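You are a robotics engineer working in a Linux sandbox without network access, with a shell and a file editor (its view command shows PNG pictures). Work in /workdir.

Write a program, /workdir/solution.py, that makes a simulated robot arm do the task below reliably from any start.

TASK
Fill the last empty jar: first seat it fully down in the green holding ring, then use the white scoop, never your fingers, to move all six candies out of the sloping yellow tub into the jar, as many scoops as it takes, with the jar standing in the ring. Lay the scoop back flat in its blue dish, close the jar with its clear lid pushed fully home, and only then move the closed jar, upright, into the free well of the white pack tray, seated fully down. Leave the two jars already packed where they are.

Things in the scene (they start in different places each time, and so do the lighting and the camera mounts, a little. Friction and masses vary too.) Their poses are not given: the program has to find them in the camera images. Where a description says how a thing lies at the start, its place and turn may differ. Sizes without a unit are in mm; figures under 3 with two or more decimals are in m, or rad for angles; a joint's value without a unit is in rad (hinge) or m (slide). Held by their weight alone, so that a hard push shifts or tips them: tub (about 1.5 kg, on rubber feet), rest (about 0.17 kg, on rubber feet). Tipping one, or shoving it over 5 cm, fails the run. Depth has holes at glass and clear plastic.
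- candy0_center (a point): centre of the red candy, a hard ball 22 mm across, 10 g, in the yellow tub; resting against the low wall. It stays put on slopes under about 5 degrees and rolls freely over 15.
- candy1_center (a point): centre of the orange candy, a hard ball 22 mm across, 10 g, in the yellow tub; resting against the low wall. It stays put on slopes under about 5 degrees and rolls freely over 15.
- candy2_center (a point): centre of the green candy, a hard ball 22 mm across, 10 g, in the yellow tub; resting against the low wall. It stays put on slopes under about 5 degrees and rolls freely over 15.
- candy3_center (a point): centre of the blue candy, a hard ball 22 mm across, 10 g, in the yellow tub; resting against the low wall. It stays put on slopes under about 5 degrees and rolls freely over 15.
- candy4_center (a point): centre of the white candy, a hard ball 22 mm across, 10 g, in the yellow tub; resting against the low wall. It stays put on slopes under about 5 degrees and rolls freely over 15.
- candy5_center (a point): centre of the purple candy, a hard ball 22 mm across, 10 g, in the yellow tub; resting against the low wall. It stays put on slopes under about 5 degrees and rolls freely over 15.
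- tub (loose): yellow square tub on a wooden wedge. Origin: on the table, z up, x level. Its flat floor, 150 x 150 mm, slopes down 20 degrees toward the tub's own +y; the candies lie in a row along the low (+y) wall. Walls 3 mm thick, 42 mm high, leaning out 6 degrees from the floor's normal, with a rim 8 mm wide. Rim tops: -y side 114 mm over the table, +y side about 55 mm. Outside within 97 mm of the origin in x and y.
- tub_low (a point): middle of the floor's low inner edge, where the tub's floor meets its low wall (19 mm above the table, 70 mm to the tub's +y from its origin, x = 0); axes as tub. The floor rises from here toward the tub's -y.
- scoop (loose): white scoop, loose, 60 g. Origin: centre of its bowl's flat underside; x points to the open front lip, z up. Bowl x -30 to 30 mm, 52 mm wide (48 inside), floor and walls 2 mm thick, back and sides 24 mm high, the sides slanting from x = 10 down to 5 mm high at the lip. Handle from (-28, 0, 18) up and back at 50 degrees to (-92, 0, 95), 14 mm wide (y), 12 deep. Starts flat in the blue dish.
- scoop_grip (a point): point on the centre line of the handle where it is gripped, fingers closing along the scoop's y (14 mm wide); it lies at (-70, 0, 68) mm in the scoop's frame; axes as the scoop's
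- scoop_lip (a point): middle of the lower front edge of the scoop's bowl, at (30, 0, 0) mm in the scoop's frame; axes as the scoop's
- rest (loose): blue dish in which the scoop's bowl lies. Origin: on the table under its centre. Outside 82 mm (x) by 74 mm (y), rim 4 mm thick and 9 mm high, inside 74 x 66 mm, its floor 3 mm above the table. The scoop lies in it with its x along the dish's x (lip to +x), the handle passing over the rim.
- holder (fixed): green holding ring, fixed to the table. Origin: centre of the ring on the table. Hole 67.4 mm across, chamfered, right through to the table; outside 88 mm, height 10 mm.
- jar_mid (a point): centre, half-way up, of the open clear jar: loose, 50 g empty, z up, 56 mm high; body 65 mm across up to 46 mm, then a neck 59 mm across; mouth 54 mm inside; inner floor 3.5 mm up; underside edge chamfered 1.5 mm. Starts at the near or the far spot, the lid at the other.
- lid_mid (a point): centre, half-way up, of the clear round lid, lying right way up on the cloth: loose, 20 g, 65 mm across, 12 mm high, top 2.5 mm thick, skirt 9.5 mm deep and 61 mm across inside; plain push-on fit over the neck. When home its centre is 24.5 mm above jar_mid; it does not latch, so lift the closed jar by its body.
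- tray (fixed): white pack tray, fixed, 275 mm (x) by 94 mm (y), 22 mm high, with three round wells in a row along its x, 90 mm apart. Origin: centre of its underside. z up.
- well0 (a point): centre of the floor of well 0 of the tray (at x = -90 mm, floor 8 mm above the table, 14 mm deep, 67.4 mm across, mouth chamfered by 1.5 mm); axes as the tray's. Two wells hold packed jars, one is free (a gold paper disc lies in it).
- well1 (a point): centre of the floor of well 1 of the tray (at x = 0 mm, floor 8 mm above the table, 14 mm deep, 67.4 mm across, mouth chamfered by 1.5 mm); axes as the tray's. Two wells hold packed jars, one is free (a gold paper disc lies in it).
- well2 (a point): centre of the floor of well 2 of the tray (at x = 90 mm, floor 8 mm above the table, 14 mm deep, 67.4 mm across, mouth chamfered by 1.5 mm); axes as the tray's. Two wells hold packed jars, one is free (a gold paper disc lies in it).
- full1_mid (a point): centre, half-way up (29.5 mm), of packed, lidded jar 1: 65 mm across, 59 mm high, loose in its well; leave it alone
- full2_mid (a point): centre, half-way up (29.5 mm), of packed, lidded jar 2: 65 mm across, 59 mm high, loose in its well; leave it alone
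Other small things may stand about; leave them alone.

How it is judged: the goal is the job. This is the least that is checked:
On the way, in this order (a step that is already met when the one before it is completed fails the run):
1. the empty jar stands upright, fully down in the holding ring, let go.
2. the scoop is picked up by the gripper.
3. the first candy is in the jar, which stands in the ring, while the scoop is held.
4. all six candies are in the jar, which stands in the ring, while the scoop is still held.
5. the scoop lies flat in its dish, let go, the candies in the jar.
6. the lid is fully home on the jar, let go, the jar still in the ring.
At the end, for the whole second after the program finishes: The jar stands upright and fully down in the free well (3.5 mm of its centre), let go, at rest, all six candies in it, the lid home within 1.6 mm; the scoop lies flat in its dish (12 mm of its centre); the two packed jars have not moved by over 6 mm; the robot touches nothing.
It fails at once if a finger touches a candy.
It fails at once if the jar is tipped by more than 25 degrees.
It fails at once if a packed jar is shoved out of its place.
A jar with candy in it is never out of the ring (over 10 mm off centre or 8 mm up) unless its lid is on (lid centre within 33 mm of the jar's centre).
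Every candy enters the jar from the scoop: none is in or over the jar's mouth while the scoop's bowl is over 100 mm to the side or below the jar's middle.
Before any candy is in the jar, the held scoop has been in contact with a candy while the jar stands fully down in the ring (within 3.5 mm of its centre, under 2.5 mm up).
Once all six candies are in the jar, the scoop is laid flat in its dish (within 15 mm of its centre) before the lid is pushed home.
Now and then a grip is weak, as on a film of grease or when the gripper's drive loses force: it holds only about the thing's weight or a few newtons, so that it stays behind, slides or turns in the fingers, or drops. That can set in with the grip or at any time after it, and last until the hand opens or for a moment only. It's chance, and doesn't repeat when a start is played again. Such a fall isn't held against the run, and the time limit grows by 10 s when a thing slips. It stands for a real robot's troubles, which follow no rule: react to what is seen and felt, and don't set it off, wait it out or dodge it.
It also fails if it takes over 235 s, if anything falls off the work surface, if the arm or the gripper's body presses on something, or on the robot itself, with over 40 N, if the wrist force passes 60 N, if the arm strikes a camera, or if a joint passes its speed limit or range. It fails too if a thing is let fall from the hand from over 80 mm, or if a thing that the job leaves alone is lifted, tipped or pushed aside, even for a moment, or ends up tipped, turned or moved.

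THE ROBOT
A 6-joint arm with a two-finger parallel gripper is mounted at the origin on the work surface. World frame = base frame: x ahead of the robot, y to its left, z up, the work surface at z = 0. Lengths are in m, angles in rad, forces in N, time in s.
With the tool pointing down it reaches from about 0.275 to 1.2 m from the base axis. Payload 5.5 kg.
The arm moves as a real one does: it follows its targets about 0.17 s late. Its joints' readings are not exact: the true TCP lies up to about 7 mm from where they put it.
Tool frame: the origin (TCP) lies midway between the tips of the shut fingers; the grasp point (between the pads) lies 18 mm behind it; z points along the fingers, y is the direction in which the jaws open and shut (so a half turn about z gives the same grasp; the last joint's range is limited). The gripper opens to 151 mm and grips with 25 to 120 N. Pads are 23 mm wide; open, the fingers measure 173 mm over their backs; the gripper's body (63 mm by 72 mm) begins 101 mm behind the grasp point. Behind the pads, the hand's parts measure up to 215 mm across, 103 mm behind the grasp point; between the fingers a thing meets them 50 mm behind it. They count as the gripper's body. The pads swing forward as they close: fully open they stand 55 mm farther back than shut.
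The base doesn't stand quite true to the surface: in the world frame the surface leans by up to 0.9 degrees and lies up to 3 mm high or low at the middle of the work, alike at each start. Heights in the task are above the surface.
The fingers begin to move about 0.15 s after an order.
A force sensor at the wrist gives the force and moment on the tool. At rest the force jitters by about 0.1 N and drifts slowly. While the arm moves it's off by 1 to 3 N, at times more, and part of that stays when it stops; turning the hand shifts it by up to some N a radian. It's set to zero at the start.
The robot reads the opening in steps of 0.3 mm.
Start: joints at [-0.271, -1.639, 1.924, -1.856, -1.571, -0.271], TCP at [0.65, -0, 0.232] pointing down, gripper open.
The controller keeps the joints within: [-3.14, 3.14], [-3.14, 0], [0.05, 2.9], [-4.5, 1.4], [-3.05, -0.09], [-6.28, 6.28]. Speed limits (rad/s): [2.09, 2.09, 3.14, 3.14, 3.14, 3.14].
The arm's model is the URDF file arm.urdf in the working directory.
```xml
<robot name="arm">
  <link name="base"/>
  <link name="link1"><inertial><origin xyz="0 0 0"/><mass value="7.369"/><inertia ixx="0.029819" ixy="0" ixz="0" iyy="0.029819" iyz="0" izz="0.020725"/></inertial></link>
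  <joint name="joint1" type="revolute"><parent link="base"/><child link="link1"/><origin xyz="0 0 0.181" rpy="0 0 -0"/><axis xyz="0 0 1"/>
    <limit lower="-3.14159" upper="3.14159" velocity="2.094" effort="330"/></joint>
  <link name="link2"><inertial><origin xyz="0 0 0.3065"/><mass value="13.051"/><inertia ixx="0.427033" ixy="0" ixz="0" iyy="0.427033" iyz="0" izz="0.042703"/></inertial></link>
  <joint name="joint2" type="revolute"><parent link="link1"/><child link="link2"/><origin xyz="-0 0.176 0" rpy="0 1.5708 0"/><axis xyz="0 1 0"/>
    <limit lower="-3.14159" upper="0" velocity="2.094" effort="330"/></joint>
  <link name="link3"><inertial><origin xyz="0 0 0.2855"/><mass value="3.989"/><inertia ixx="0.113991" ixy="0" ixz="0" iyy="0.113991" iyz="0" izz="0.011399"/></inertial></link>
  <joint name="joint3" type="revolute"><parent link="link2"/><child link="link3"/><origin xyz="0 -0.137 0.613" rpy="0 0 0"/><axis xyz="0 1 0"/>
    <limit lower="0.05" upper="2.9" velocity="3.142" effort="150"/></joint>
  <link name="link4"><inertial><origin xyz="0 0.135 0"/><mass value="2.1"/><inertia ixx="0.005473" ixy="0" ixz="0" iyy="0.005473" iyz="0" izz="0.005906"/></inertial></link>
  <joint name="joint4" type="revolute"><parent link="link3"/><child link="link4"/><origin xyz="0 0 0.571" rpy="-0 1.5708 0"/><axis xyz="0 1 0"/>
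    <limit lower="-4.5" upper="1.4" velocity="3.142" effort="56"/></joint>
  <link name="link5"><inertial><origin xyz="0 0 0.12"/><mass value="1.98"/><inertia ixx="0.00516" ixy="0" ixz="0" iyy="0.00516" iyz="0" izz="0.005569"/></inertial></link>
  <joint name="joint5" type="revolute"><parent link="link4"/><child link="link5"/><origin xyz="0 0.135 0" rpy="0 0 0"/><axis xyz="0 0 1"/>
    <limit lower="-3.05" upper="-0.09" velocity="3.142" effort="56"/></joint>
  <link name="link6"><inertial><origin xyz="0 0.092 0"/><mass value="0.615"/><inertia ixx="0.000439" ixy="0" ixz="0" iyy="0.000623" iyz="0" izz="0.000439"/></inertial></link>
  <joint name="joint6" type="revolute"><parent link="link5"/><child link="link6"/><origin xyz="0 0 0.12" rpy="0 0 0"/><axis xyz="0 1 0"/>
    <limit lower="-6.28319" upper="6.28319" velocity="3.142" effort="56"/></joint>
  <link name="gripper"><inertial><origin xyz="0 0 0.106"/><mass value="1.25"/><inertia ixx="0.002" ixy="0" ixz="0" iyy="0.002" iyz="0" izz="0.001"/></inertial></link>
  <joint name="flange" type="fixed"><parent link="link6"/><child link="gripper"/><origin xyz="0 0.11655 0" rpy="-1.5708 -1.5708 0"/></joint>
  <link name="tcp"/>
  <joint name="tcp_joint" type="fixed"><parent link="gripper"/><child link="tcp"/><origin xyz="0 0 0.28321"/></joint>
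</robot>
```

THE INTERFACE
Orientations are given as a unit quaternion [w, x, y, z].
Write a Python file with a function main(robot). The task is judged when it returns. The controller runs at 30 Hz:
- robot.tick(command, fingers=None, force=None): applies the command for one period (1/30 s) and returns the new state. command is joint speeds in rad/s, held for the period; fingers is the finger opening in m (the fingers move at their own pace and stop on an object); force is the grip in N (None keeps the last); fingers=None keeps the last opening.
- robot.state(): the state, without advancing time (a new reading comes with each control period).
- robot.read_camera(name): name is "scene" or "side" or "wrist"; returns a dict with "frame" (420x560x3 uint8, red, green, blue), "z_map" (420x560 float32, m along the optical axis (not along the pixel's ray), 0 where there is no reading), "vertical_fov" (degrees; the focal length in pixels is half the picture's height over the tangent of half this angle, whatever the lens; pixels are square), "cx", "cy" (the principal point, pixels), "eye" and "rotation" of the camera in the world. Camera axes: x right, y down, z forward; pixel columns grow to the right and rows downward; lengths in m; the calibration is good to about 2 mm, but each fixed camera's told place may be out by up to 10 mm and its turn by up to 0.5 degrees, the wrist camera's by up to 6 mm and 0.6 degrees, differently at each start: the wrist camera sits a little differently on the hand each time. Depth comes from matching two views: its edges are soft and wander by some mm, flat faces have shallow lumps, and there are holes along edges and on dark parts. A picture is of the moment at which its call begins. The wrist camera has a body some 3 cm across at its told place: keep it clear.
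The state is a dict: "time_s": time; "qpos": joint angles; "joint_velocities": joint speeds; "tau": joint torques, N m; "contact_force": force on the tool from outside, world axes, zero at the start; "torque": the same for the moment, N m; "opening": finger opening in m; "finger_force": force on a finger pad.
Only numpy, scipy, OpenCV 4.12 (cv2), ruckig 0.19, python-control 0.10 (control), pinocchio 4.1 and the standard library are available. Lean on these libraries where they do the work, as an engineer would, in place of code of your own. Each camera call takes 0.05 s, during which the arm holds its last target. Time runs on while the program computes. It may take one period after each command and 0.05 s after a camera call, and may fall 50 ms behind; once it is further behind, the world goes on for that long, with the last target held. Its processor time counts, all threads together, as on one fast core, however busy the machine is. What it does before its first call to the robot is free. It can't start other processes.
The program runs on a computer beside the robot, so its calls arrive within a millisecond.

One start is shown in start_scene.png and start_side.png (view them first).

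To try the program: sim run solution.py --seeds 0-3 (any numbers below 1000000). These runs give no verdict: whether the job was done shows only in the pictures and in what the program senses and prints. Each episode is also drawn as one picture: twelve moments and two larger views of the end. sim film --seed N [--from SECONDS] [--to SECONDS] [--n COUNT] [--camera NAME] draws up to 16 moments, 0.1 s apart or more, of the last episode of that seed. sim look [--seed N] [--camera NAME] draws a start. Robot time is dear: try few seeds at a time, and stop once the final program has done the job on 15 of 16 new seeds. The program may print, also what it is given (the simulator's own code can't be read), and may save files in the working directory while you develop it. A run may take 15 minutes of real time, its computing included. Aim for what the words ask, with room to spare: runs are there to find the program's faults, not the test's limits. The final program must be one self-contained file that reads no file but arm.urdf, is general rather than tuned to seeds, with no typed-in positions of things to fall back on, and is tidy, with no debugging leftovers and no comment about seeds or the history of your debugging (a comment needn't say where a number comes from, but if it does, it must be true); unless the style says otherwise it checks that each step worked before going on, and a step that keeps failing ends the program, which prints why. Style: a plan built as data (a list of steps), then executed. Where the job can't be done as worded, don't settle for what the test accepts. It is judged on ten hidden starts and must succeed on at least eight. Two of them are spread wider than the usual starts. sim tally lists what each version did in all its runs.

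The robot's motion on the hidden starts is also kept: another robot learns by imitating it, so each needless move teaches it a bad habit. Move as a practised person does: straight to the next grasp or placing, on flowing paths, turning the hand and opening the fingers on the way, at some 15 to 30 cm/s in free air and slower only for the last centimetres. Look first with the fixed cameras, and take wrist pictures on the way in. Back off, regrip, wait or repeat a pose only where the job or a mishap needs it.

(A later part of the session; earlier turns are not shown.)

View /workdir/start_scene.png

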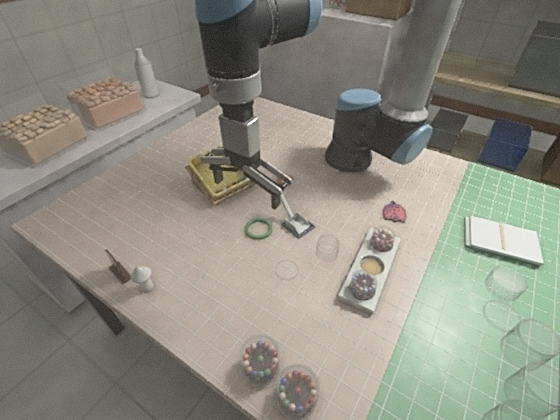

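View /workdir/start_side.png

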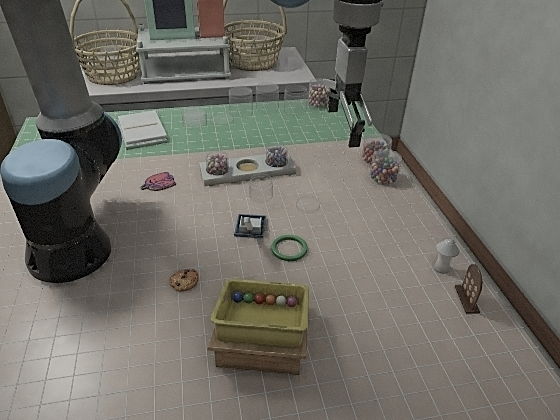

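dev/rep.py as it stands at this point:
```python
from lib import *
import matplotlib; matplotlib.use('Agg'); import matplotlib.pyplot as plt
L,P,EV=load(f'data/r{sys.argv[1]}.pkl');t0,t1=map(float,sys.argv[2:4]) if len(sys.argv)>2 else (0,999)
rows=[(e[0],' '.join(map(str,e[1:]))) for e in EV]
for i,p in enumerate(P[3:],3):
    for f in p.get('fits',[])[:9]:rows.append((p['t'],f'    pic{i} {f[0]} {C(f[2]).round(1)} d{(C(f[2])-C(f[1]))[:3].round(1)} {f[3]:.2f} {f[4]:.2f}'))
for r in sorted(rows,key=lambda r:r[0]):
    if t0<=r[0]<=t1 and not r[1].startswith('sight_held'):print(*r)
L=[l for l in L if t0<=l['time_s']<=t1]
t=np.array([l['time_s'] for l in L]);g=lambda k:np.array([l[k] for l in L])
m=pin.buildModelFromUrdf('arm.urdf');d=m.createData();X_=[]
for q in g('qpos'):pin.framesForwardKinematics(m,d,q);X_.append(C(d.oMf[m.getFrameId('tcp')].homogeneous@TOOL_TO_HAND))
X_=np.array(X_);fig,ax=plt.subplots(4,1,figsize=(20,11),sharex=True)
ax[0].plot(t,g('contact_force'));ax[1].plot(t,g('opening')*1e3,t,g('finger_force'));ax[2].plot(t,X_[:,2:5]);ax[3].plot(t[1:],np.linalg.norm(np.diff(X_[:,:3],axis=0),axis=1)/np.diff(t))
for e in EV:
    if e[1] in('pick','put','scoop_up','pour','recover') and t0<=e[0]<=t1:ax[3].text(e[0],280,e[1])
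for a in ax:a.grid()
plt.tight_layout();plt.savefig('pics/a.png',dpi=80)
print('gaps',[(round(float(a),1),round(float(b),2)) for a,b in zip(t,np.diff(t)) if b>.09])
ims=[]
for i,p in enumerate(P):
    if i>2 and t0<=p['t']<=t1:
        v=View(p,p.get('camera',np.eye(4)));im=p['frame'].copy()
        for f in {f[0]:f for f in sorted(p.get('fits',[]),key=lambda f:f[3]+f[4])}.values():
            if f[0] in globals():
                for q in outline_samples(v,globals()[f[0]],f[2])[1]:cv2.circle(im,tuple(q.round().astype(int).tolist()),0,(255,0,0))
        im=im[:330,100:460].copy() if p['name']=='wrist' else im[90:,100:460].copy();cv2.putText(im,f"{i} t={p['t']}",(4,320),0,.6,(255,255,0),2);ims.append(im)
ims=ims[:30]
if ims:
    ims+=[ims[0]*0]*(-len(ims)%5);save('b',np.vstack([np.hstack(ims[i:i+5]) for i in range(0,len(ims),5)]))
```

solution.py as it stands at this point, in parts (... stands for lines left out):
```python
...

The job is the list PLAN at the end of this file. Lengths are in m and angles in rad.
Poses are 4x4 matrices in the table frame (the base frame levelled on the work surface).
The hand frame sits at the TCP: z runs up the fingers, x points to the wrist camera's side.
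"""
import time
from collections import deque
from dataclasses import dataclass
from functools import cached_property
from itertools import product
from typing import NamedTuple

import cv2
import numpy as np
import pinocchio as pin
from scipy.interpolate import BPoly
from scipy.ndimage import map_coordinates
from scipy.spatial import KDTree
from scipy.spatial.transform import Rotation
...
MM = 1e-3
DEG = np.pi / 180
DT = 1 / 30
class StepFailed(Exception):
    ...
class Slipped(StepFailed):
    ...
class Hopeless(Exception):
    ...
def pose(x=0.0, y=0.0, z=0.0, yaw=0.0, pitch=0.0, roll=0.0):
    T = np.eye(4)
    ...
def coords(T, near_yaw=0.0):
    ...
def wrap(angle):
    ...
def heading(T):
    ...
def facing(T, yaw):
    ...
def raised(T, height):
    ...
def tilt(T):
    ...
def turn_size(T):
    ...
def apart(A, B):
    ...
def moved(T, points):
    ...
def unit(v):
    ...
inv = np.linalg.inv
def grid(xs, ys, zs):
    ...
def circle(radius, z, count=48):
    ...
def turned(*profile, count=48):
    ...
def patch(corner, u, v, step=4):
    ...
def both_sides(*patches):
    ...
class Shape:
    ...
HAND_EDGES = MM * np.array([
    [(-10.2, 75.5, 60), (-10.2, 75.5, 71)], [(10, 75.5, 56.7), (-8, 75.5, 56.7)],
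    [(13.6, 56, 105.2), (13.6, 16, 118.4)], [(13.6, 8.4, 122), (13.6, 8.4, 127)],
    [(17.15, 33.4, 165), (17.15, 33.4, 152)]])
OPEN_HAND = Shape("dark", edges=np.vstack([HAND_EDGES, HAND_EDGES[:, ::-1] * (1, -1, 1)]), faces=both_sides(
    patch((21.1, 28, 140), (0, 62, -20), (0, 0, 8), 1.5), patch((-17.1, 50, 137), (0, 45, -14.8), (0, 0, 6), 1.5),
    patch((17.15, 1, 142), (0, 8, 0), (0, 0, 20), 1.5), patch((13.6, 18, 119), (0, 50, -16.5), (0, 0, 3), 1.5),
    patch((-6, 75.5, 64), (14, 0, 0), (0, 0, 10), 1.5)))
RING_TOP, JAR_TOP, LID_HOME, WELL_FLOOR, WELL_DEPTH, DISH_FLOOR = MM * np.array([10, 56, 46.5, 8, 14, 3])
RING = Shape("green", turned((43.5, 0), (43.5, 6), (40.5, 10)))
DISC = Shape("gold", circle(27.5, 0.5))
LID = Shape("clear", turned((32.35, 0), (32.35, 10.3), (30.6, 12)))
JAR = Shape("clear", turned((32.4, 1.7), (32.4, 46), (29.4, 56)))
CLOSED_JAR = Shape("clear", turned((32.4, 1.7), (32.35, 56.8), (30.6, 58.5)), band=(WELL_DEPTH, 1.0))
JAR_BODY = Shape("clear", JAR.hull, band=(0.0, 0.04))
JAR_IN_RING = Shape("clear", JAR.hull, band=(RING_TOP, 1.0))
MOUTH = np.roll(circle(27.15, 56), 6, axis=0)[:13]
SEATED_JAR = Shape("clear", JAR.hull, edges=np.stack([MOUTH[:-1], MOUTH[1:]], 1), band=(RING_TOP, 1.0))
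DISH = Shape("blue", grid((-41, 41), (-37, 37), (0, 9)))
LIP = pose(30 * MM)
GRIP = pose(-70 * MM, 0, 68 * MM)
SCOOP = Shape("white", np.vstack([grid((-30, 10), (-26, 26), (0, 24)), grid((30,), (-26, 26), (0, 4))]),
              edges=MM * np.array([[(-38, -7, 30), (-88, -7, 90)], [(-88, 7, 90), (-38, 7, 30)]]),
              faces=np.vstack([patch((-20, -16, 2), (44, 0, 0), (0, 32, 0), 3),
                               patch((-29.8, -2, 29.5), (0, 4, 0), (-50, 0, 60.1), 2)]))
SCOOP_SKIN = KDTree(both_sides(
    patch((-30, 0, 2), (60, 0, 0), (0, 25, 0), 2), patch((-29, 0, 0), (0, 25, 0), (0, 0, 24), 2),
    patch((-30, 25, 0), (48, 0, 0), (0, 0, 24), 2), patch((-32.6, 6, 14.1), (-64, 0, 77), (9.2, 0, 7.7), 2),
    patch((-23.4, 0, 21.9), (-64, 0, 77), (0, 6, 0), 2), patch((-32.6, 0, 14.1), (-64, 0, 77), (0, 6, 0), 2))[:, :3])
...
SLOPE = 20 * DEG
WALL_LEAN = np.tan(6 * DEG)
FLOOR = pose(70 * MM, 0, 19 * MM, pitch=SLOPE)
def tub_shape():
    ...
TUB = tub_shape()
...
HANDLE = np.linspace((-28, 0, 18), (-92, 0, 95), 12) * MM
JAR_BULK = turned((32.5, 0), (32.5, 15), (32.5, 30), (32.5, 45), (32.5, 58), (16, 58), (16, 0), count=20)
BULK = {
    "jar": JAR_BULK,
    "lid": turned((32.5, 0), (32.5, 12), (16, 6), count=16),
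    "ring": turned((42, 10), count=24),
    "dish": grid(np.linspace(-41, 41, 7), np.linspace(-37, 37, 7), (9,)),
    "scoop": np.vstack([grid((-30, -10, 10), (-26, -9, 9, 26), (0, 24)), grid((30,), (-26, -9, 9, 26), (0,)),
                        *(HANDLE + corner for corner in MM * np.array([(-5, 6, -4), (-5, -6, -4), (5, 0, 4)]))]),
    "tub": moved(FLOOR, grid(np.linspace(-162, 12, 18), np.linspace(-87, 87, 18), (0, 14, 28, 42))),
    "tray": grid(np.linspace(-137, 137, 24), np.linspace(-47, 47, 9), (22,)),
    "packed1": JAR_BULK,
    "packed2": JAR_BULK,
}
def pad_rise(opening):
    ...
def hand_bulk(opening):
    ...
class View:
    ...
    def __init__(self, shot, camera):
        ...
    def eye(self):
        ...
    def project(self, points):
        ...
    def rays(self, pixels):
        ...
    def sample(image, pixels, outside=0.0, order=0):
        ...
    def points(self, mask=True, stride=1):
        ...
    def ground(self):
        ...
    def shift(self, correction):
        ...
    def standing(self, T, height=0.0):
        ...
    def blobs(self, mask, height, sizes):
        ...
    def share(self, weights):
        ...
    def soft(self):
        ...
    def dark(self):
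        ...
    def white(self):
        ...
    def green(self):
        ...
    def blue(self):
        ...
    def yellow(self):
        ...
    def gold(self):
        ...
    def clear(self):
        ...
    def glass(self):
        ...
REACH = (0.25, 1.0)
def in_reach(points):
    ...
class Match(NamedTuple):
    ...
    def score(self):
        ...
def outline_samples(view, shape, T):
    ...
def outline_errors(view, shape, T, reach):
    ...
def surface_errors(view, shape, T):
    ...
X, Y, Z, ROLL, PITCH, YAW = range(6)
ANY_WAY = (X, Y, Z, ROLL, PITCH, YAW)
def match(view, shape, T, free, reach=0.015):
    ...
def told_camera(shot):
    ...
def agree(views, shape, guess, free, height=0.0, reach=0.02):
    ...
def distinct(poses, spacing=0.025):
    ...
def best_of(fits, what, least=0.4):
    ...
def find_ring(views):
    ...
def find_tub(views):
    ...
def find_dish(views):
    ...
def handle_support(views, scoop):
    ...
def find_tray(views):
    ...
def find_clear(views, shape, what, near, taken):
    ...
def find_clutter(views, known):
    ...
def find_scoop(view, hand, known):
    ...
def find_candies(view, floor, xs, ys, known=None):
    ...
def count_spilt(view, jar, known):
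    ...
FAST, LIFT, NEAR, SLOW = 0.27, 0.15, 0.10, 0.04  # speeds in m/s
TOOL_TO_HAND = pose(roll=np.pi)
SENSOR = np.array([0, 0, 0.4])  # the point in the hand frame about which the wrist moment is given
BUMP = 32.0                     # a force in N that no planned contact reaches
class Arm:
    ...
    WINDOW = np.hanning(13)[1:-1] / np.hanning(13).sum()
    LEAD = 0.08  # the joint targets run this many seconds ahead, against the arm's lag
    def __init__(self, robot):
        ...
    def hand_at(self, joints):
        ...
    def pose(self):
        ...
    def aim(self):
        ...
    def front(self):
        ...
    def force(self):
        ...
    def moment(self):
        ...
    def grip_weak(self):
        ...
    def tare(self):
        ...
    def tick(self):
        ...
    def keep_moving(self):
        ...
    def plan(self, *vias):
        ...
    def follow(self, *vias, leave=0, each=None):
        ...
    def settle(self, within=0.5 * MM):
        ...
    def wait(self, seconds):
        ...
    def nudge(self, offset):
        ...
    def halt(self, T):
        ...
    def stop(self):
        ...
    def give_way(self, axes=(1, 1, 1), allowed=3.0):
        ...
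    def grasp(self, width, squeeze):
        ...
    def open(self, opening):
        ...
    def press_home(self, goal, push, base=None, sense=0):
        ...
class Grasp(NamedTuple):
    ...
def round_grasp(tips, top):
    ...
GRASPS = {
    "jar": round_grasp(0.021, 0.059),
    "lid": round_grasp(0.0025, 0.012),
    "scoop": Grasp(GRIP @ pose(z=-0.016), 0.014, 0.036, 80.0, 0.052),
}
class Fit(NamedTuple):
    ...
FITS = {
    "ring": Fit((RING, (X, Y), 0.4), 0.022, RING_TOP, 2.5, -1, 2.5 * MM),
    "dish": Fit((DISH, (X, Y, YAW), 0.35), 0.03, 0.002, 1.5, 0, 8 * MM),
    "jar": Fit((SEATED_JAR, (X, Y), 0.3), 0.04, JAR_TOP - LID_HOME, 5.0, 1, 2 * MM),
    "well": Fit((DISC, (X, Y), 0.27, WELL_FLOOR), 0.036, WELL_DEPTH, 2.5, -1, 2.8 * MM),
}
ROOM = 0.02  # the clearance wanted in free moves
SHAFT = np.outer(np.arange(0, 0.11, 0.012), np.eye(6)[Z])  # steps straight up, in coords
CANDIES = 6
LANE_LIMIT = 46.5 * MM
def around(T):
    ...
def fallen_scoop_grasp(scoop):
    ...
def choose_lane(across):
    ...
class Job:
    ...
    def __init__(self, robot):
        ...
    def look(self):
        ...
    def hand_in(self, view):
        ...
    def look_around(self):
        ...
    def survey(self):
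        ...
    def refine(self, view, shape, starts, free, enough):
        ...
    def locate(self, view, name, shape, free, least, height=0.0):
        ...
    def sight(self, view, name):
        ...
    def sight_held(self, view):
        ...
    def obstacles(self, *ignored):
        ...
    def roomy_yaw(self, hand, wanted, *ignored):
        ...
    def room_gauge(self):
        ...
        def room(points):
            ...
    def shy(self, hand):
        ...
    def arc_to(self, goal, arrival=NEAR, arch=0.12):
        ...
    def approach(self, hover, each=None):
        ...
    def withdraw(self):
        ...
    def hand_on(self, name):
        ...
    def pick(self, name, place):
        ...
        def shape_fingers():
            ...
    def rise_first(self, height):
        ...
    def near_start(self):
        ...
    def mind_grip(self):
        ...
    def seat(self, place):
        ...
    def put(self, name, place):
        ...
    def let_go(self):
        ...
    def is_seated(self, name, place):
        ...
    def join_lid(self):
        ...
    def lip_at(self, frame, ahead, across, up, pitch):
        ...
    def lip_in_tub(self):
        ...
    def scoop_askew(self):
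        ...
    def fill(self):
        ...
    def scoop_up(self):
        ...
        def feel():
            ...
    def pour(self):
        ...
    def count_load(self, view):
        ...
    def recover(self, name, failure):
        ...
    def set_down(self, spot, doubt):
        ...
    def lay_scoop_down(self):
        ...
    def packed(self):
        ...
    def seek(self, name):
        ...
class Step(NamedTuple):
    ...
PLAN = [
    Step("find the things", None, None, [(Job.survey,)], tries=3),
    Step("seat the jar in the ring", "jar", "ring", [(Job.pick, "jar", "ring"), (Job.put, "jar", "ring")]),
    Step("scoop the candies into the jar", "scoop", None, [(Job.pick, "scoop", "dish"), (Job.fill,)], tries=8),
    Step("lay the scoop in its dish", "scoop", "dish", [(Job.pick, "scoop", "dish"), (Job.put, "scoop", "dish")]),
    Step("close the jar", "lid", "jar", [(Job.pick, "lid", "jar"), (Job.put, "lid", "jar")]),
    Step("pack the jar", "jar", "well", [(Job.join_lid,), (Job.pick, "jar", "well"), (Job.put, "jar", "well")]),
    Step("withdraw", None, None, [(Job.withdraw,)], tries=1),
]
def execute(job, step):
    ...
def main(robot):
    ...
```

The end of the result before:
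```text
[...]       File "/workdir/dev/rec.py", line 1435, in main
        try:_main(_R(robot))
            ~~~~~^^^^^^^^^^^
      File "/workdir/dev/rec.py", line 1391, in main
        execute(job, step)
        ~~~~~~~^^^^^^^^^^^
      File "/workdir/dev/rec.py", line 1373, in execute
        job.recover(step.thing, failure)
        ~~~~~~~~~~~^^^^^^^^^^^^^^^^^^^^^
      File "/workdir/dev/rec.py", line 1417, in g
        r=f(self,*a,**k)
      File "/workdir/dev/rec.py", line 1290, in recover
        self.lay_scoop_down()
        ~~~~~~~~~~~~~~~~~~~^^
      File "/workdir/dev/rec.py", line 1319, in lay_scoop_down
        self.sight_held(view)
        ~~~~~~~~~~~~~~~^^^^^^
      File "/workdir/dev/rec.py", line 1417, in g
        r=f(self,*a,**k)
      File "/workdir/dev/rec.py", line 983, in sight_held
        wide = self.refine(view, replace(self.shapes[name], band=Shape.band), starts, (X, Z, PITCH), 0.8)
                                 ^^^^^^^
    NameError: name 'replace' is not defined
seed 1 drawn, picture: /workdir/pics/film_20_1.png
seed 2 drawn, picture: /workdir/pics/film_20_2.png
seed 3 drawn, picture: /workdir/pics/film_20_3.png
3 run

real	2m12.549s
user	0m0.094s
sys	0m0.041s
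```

```bash
cd /workdir; sed -i 's/^from dataclasses import dataclass/from dataclasses import dataclass, replace/' src/a_head.py; wc -l src/*; python3 -m pyflakes solution.py 2>&1 | head -3
python3 dev/rep.py 1 3 99 | cut -c1-130; cp pics/b.png pics/b1.png; cp pics/a.png pics/a1.png; python3 dev/rep.py 2 9 99 >/dev/null; cp pics/b.png pics/b2.png; cp pics/a.png pics/a2.png; python3 dev/rep.py 3 9 99| cut -c1-130; python3 -c "
import cv2,numpy as np
r=lambda n:cv2.imread('pics/'+n+'.png')
cv2.imwrite('pics/b.png',np.vstack([r('b1'),r('b2'),r('b')]));cv2.imwrite('pics/a.png',np.vstack([r('a1'),r('a')]))"
```

View /workdir/pics/b.png

View /workdir/pics/a.png

```text
   96 src/a_head.py
  121 src/b_models.py
  205 src/c_view.py
  176 src/d_find.py
  186 src/e_arm.py
  562 src/f_job.py
   49 src/g_plan.py
 1395 total
solution.py:983:38: undefined name 'replace'
3.27 put ['jar', 'ring']
4.43 recover ['jar']
5.17     pic4 JAR [639.9 -79.7   2.2  50.6  -0.7  -0. ] d[-2.6 -0.3 -0. ] 0.04 0.04
5.17     pic4 JAR [662.7 -86.3   2.2  50.6  -0.7  -0. ] d[ 2.3 -6.8 -0. ] 0.05 0.05
5.17     pic4 JAR [648.1 -67.6   2.2  50.6  -0.7  -0. ] d[-3.3 -3.7 -0.1] 0.06 0.06
5.17     pic4 JAR [627.7 -60.    2.2  50.6  -0.7  -0. ] d[-5.7  3.8 -0. ] 0.06 0.06
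5.17     pic4 JAR [619.1 -76.    2.2  50.6  -0.7  -0. ] d[-5.3  3.4 -0. ] 0.08 0.08
5.17     pic4 JAR [634.4 -98.8   2.2  50.6  -0.7  -0. ] d[ 0.9 -3.8 -0. ] 0.03 0.03
5.17     pic4 JAR [649.6 -99.3   2.2  50.6  -0.7  -0. ] d[-1.9 -4.3 -0.1] 0.06 0.06
5.17     pic4 JAR [652.4 -80.5 104.3  50.5  18.3  -6. ] d[10.5 -0.6 42.5] 0.17 0.17
5.17     pic4 JAR [666.9 -72.8  79.4  50.5   1.2  -2.9] d[ 7.   7.1 17.6] 0.07 0.07
6.88 pick ['jar', 'ring']
6.88     pic5 JAR [ 632.4 -108.     2.5   50.6   -0.6   -0.6] d[-10.4 -28.1  -0.2] 0.08 0.08
6.88     pic5 JAR [578.2  78.6   2.   -0.   -0.8   0.1] d[-1.  -0.7 -0. ] 1.00 1.00
6.88     pic6 JAR [ 624.7 -102.7    2.3   50.6   -0.6   -0.6] d[-18.1 -22.8  -0.3] 0.21 0.21
6.88     pic6 JAR [578.2  77.9   1.9  -0.   -0.8   0.1] d[-1.1 -1.3 -0. ] 1.00 1.00
6.88     pic7 JAR [636.3 -67.3   1.7  50.6  -0.9  -0.2] d[-6.5 12.   0. ] 0.07 0.07
6.88     pic7 JAR [580.1  83.1   2.5  -0.   -0.8   0.6] d[0.8 3.9 0.1] 0.89 0.89
8.33     pic8 JAR [579.2  82.2   3.   60.8  -1.2  -0.4] d[-0.5  0.  -0. ] 1.00 1.00
9.18 grasp []
9.58 put ['jar', 'ring']
10.92     pic9 JAR_BODY [ 659.  -124.9   49.4   75.2   -0.9   -0.8] d[-0.1 -0.5 -0. ] 1.00 1.00
10.92     pic9 RING [ 660.9 -131.2    1.9   75.8   -0.8   -0.6] d[-1.2  1.5  0. ] 0.91 0.91
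11.0   in_hand [-0.5, 0.0, -14.2, -0.0, 0.0, 0.0]
11.2 press_home []
12.43   pressed True [0.0, 0.0, 0.4] [-1.0, -0.1, 4.6]
12.43 let_go []
12.7     pic10 JAR [ 661.2 -131.3    2.    75.8   -0.8   -0.6] d[ 0.3 -0.1  0. ] 1.00 1.00
12.78 pick ['scoop', 'dish']
14.12     pic11 SCOOP [502.6 -15.2   4.3  90.3  -0.7  -0.7] d[4.4 1.2 0.1] 0.89 0.88
15.13 grasp []
15.53 scoop_up []
16.57 recover ['scoop']
16.9     pic12 SCOOP [ 489.7 -225.3  104.4   97.7   31.7   -1.2] d[  2.2 -13.9  -4.9] 0.82 0.90
16.98   in_hand [59.0, 0.1, -62.0, -0.6, 8.5, 0.1]
18.88 let_go []
19.15     pic13 SCOOP [ 490.1 -204.6    0.1   94.    -0.5   -0.5] d[ 0.4 10.2  0.1] 0.48 0.00
19.15     pic13 SCOOP [ 494.6 -206.5   -0.   106.1   -0.4   -0.6] d[-13.2   8.3  -0. ] 0.29 0.04
19.15     pic13 SCOOP [ 490.3 -204.2   -0.1   93.7   -0.5   -0.5] d[-8.4 -5.  -0.1] 0.51 0.00
19.15     pic13 SCOOP [ 483.3 -205.2   -0.   100.6   -0.4   -0.6] d[ 2.5 -5.9 -0. ] 0.54 0.00
19.15     pic13 SCOOP [ 483.2 -205.5    0.2  100.7   -0.4   -0.6] d[11.4  9.3  0.2] 0.56 0.00
19.15     pic13 SCOOP [ 484.8 -218.4    0.1  101.5   -0.4   -0.6] d[ 4.  12.   0.1] 0.46 0.00
19.15     pic13 SCOOP [ 492.5 -218.5    0.    92.9   -0.5   -0.5] d[-6.3 11.9  0.1] 0.40 0.00
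19.15     pic13 SCOOP [ 486.2 -197.7   36.1   97.7   19.7   -0.3] d[-3.2 17.5 -6. ] 0.82 0.91
19.37 pick ['scoop', 'dish']
20.47 grasp []
20.87 scoop_up []
21.6   in_hand [71.9, -0.2, -52.7, -0.4, 0.1, -1.1]
21.6     pic14 SCOOP [ 487.3 -206.9   99.9   98.1   23.6   -2.3] d[-0.1  1.5 -1.4] 0.89 0.90
21.6     pic14 TUB [ 488.8 -220.9    1.1   97.4   -0.5   -0.6] d[-1.9  3.   0.8] 0.97 0.76
21.68 candies [[-10.4, 61.6], [-10.4, -56.1], [-9.6, 16.3], [-10.8, -34.0], [-9.8, -6.5], [-9.9, 38.2]]
24.32 pour []
25.38     pic15 SCOOP [ 649.2 -169.5  136.6  104.8  -18.2  -11. ] d[ 0.6  8.9 11.8] 0.39 0.01
gaps [(6.9, 0.18)]
9.46     pic6 SCOOP [575.9  23.3   5.1  81.6  -0.5  -0.6] d[0.7 0.3 0. ] 0.96 0.89
10.47 grasp []
10.88 scoop_up []
11.24 recover ['scoop']
12.94 press_home []
15.44   pressed True [-0.1, 0.0, -2.3] [-0.3, -0.3, -0.4]
15.44 let_go []
15.71     pic7 SCOOP [577.6  15.2   5.2  72.9  -0.6  -0.6] d[ 1.7 -8.  -0. ] 0.42 0.10
15.71     pic7 SCOOP [586.3  23.6   5.2  91.4  -0.4  -0.7] d[-7.6  0.4 -0.1] 0.24 0.05
15.71     pic7 SCOOP [583.4  30.8   5.2  71.4  -0.6  -0.5] d[-1.4 -8.  -0.1] 0.42 0.07
15.71     pic7 SCOOP [569.8  27.5   5.2  82.6  -0.5  -0.7] d[  2.9 -11.3  -0. ] 0.36 0.08
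15.71     pic7 SCOOP [568.3  18.5   5.4  78.6  -0.6  -0.6] d[10.5 -4.7  0.1] 0.35 0.07
15.71     pic7 SCOOP [566.8   8.4   5.3  81.   -0.5  -0.6] d[-0.1  0.8  0. ] 0.25 0.10
15.71     pic7 SCOOP [581.5  15.3   5.3  83.7  -0.5  -0.7] d[-3.4  7.7  0. ] 0.34 0.09
15.71     pic7 SCOOP [579.6  20.    5.   73.5  -5.7  -1.7] d[ 3.7 -3.2  0.3] 0.46 0.17
15.71     pic7 SCOOP [586.   21.2   6.2  83.6  -0.9   9. ] d[-7.9 -2.   1.4] 0.17 0.09
16.32 pick ['scoop', 'dish']
20.88 grasp []
21.27 scoop_up []
21.27 recover ['scoop']
21.27     pic9 SCOOP [592.   64.9  13.1  72.7 -14.8   0.9] d[-2.3 -0.4 -9.6] 0.96 0.86
21.36   in_hand [87.4, 2.1, -34.2, 0.3, -3.4, 1.4]
22.12   in_hand [86.2, 1.5, -35.7, 0.5, -2.4, 0.7]
22.12     pic10 SCOOP [578.4  28.7  64.6  78.6  -2.   -0.9] d[ 0.3 -1.3 -1.5] 0.94 0.86
23.18 let_go []
23.48     pic11 SCOOP [576.   23.6   5.4  78.4  -0.5  -0.6] d[0.7 0.7 0. ] 0.96 0.81
23.56 pick ['scoop', 'dish']
24.02 grasp []
24.43 scoop_up []
25.99     pic12 SCOOP [ 592.  -256.5  109.1  107.1   23.    -0.1] d[ 0.3 -1.1 -0.9] 0.86 0.88
25.99     pic12 TUB [ 597.6 -277.4    2.   108.4   -0.2   -0.6] d[ 1.1 -1.8  1. ] 0.97 0.73
26.07   in_hand [69.3, 0.0, -53.3, 0.3, 0.4, 0.4]
26.11 candies [[-10.1, -53.9], [-10.3, -8.0], [-10.1, -29.5], [-10.1, 14.8], [-9.7, 38.3], [-9.8, 63.1]]
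28.71 pour []
29.14     pic13 SCOOP [ 610.1 -191.2   86.9  108.5  -12.7   -0.4] d[-0.2  0.1 -0.2] 0.88 0.76
29.14     pic13 JAR_IN_RING [ 576.  -111.6   -0.4  108.4   -0.    -0.4] d[-0.6 -0.1 -0. ] 1.00 1.00
29.23   in_hand [69.4, 0.2, -53.5, 0.3, 0.5, 0.6]
29.23 candies [[-16.3, -9.4], [-16.4, 12.4]]
30.99 candies []
30.99 candies [[3.8, 14.5], [-11.8, -8.4]]
30.99 scoop_up []
31.07 recover ['scoop']
31.07     pic15 SCOOP [ 588.8 -151.2   71.7  107.8   26.3   -1.1] d[ 0.5 -1.4 -0.4] 0.79 0.88
31.16   in_hand [68.3, 0.1, -54.5, -0.1, 1.4, 0.2]
32.39     pic16 SCOOP [575.   22.5  71.2  79.1  32.3   0.8] d[ -1.4  -0.2 -13.9] 0.38 0.01
gaps []
```

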